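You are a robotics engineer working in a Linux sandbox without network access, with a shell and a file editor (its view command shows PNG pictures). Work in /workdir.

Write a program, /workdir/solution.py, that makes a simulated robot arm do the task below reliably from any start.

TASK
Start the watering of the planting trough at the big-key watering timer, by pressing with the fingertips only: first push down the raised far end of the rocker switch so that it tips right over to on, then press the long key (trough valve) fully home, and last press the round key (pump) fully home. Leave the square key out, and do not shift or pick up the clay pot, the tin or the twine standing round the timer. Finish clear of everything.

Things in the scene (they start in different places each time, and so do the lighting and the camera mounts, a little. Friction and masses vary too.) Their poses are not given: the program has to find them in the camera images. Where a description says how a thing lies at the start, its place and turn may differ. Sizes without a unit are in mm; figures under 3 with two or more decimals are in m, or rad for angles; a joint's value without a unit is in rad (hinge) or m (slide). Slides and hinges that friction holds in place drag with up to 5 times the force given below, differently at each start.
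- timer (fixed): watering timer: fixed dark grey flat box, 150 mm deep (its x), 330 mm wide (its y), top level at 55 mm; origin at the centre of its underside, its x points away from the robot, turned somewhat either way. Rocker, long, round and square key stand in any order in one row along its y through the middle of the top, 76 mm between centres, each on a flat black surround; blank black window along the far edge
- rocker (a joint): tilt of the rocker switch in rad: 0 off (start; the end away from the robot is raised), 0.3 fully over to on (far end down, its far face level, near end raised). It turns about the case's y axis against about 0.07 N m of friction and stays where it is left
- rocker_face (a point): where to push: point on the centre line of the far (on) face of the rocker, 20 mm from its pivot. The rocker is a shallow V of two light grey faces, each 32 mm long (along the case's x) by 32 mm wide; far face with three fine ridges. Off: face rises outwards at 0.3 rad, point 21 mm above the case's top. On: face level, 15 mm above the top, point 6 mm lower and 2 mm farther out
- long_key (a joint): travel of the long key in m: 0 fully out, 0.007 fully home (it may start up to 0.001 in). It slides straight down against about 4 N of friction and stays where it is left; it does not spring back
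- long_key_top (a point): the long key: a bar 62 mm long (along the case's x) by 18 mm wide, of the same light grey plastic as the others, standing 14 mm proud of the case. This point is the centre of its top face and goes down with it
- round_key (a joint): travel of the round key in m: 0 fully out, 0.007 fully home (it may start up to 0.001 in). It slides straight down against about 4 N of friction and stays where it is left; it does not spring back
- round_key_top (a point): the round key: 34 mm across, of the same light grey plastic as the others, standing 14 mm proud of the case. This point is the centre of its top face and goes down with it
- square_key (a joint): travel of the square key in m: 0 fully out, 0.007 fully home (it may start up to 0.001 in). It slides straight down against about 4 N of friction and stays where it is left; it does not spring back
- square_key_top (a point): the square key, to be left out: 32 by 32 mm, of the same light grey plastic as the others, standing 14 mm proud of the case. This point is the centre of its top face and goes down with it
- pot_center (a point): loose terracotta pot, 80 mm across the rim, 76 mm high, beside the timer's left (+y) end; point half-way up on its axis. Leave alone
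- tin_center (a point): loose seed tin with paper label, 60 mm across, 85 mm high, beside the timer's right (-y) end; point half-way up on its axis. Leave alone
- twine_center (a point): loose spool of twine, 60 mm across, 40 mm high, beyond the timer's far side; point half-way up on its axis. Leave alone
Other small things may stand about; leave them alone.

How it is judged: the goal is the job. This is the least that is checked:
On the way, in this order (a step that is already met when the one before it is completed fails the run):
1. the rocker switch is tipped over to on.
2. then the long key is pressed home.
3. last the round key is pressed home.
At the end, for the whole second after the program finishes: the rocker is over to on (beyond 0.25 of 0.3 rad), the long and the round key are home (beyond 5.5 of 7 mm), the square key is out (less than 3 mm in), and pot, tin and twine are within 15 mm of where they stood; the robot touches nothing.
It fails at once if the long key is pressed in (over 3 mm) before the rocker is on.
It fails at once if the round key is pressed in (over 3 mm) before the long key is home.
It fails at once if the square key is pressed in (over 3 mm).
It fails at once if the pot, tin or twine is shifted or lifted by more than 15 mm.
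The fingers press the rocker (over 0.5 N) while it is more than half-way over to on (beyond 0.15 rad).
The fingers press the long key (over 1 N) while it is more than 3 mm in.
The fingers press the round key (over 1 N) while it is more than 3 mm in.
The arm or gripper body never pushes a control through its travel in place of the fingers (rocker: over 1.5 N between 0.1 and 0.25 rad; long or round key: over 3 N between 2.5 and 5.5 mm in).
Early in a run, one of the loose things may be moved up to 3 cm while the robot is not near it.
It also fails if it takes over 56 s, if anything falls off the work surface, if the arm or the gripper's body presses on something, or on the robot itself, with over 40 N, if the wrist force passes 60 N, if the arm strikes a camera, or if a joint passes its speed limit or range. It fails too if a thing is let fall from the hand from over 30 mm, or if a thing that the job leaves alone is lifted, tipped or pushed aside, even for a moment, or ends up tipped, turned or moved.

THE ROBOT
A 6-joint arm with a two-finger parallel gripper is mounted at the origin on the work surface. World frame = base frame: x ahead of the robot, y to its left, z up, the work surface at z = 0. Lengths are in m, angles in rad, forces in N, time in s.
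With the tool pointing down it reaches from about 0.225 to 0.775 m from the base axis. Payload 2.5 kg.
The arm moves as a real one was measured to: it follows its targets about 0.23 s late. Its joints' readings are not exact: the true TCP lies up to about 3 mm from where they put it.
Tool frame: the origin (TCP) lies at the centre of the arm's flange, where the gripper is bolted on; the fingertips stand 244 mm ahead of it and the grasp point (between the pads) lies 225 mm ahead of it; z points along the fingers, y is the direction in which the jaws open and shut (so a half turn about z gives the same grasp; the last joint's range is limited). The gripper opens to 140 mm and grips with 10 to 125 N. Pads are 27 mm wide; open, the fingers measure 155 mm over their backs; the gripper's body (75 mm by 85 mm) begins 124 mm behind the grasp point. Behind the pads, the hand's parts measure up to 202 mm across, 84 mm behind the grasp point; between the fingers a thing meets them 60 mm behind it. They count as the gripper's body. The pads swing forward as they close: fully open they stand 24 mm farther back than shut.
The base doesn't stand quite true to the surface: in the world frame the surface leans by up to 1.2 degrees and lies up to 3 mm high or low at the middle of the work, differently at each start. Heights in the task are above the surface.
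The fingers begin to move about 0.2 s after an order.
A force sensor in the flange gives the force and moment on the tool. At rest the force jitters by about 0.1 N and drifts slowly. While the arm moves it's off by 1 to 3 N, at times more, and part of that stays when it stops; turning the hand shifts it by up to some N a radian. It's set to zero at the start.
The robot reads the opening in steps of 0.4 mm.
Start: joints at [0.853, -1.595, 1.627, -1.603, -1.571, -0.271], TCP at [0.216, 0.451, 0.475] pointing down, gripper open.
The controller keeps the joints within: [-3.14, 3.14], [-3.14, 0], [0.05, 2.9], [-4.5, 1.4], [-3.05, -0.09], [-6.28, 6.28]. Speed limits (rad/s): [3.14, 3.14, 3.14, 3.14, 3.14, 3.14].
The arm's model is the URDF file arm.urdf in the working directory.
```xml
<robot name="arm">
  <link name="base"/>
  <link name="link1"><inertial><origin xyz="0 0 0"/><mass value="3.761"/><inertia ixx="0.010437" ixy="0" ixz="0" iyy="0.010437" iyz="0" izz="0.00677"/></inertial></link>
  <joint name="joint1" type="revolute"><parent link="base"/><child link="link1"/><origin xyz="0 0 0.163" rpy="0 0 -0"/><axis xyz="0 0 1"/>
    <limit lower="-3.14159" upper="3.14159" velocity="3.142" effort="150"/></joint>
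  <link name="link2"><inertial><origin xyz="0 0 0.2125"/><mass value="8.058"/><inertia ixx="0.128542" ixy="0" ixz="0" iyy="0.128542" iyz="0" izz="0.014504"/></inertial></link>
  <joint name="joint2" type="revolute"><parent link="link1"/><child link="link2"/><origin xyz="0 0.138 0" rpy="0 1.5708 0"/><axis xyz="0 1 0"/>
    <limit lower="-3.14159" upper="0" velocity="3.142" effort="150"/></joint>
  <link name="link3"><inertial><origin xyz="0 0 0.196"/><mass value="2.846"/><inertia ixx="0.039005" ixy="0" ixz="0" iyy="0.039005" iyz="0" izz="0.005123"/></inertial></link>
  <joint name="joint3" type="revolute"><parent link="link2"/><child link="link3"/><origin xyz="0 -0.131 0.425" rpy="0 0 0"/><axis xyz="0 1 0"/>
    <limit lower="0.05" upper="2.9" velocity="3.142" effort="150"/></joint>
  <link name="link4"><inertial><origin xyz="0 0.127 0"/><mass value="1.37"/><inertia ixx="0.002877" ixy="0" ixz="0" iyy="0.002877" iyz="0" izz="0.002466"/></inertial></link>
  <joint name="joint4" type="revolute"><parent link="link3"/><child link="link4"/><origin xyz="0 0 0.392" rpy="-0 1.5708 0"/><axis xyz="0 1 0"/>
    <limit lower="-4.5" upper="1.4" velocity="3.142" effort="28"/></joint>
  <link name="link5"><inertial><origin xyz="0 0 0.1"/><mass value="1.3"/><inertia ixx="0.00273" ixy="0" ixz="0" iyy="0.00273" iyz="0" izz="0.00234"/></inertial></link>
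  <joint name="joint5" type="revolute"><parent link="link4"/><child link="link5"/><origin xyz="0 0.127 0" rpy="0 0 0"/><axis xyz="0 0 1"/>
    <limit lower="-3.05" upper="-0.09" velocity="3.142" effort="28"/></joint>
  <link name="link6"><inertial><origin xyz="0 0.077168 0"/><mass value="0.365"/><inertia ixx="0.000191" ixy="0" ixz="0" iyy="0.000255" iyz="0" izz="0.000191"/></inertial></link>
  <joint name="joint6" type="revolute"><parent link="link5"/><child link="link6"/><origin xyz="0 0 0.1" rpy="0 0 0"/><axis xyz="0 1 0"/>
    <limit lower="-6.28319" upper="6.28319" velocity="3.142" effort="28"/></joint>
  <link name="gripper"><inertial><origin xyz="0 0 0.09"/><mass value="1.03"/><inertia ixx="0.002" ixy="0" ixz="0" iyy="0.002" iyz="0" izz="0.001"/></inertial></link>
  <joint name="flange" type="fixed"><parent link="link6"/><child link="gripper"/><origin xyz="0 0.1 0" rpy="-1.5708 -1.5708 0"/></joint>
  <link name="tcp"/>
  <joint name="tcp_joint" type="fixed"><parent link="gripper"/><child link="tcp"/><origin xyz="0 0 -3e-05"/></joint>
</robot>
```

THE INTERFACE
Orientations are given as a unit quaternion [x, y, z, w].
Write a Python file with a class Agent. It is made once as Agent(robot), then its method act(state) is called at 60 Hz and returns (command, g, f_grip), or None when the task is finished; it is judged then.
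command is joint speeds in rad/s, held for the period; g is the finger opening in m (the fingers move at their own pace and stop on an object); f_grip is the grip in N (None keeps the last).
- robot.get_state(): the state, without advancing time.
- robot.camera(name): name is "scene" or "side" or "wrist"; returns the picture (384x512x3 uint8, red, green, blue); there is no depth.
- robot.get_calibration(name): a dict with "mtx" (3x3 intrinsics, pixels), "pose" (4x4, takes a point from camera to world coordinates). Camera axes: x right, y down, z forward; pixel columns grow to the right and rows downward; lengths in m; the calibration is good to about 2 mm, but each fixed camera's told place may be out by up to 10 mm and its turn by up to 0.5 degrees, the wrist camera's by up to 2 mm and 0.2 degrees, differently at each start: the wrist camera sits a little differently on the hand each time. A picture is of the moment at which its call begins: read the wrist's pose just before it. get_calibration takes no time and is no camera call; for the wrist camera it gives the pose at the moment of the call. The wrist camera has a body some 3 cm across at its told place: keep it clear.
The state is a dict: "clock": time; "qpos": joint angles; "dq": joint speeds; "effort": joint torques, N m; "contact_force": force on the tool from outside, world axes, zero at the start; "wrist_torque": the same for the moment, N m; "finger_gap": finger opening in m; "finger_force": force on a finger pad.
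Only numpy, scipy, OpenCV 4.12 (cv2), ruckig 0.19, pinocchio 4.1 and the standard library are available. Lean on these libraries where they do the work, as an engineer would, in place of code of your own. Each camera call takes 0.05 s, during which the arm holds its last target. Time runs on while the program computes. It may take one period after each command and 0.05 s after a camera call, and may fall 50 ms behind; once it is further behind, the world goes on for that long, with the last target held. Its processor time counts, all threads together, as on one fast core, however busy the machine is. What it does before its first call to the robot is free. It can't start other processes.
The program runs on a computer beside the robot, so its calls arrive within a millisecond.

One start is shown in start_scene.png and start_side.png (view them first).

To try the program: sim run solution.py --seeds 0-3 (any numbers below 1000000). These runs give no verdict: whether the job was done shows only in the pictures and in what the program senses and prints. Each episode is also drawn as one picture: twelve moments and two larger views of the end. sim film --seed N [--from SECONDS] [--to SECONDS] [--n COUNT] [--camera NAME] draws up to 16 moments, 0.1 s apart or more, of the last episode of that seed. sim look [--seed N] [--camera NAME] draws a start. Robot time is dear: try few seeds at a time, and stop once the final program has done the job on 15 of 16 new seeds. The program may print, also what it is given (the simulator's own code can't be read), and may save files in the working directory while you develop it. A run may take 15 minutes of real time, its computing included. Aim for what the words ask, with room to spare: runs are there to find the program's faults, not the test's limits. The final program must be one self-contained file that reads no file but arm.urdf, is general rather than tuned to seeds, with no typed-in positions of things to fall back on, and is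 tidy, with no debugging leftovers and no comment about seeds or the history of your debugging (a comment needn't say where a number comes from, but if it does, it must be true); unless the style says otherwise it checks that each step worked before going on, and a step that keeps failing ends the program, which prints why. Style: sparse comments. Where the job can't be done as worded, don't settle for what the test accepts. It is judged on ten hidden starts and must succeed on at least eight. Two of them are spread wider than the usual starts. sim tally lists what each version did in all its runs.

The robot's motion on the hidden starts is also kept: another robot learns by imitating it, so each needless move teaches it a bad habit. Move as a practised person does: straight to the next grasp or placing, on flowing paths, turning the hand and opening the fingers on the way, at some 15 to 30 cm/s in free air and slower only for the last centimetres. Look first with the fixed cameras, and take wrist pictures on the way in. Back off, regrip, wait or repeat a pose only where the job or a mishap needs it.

View /workdir/start_scene.png

View /workdir/start_side.png

```bash
cd /workdir; ls -la; sim --help; sim run --help; sim look --help; sim film --help; nproc; python3 -c "import cv2,pinocchio,ruckig;print(1)"
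```

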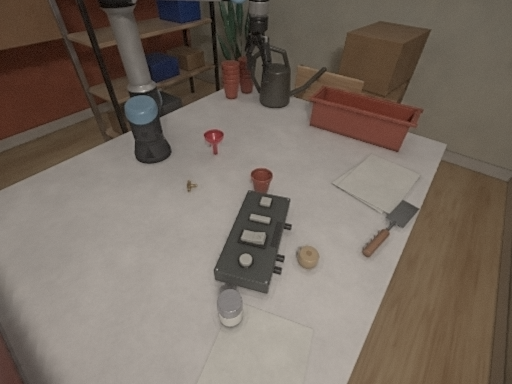

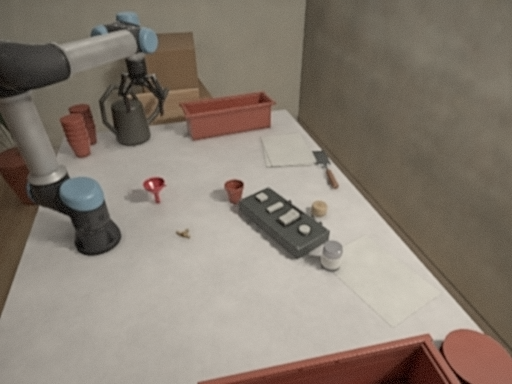

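```text
total 508
drwxr-xr-x  3 agent agent   4096 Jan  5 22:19 .
drwxr-xr-x 23 root  root    4096 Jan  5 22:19 ..
-rw-r--r--  1 agent agent   2853 Jan  1  1970 arm.urdf
drwxr-xr-x  2 agent agent   4096 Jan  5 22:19 pics
-rw-r--r--  1 agent agent 240988 Jan  1  1970 start_scene.png
-rw-r--r--  1 agent agent 260417 Jan  1  1970 start_side.png
usage: sim [-h] {run,look,film,tally} ...

positional arguments:
  {run,look,film,tally}

options:
  -h, --help            show this help message and exit
usage: sim run [-h] [--seeds SEEDS] [--film] program

positional arguments:
  program

options:
  -h, --help     show this help message and exit
  --seeds SEEDS
  --film
usage: sim look [-h] [--seed SEED] [--camera CAMERA]

options:
  -h, --help       show this help message and exit
  --seed SEED
  --camera CAMERA
usage: sim film [-h] [--seed SEED] [--from START] [--to STOP] [--n N]
                [--camera CAMERA]

options:
  -h, --help       show this help message and exit
  --seed SEED
  --from START
  --to STOP
  --n N
  --camera CAMERA
4
1
```

```bash
cd /workdir; for s in 1 2 3 4 5 6; do sim look --seed $s --camera scene; sim look --seed $s --camera side; done; sim look --seed 1 --camera wrist; ls pics; sim tally
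```

```text
picture: /workdir/pics/look_1.png
picture: /workdir/pics/look_2.png
picture: /workdir/pics/look_3.png
picture: /workdir/pics/look_4.png
picture: /workdir/pics/look_5.png
picture: /workdir/pics/look_6.png
picture: /workdir/pics/look_7.png
picture: /workdir/pics/look_8.png
picture: /workdir/pics/look_9.png
picture: /workdir/pics/look_10.png
picture: /workdir/pics/look_11.png
picture: /workdir/pics/look_12.png
picture: /workdir/pics/look_13.png
look_1.png
look_10.png
look_11.png
look_12.png
look_13.png
look_2.png
look_3.png
look_4.png
look_5.png
look_6.png
look_7.png
look_8.png
look_9.png
no runs yet
```

```bash
cd /workdir; python3 -c "
import cv2,numpy as np
I=[cv2.imread(f'pics/look_{i}.png') for i in range(1,14)]
print([i.shape for i in I])
cv2.imwrite('m.png',np.vstack([np.hstack(I[k:k+4]) for k in (0,4,8)]))"
```

View /workdir/m.png

View /workdir/pics/look_13.png

```text
[(384, 512, 3), (384, 512, 3), (384, 512, 3), (384, 512, 3), (384, 512, 3), (384, 512, 3), (384, 512, 3), (384, 512, 3), (384, 512, 3), (384, 512, 3), (384, 512, 3), (384, 512, 3), (384, 512, 3)]
```

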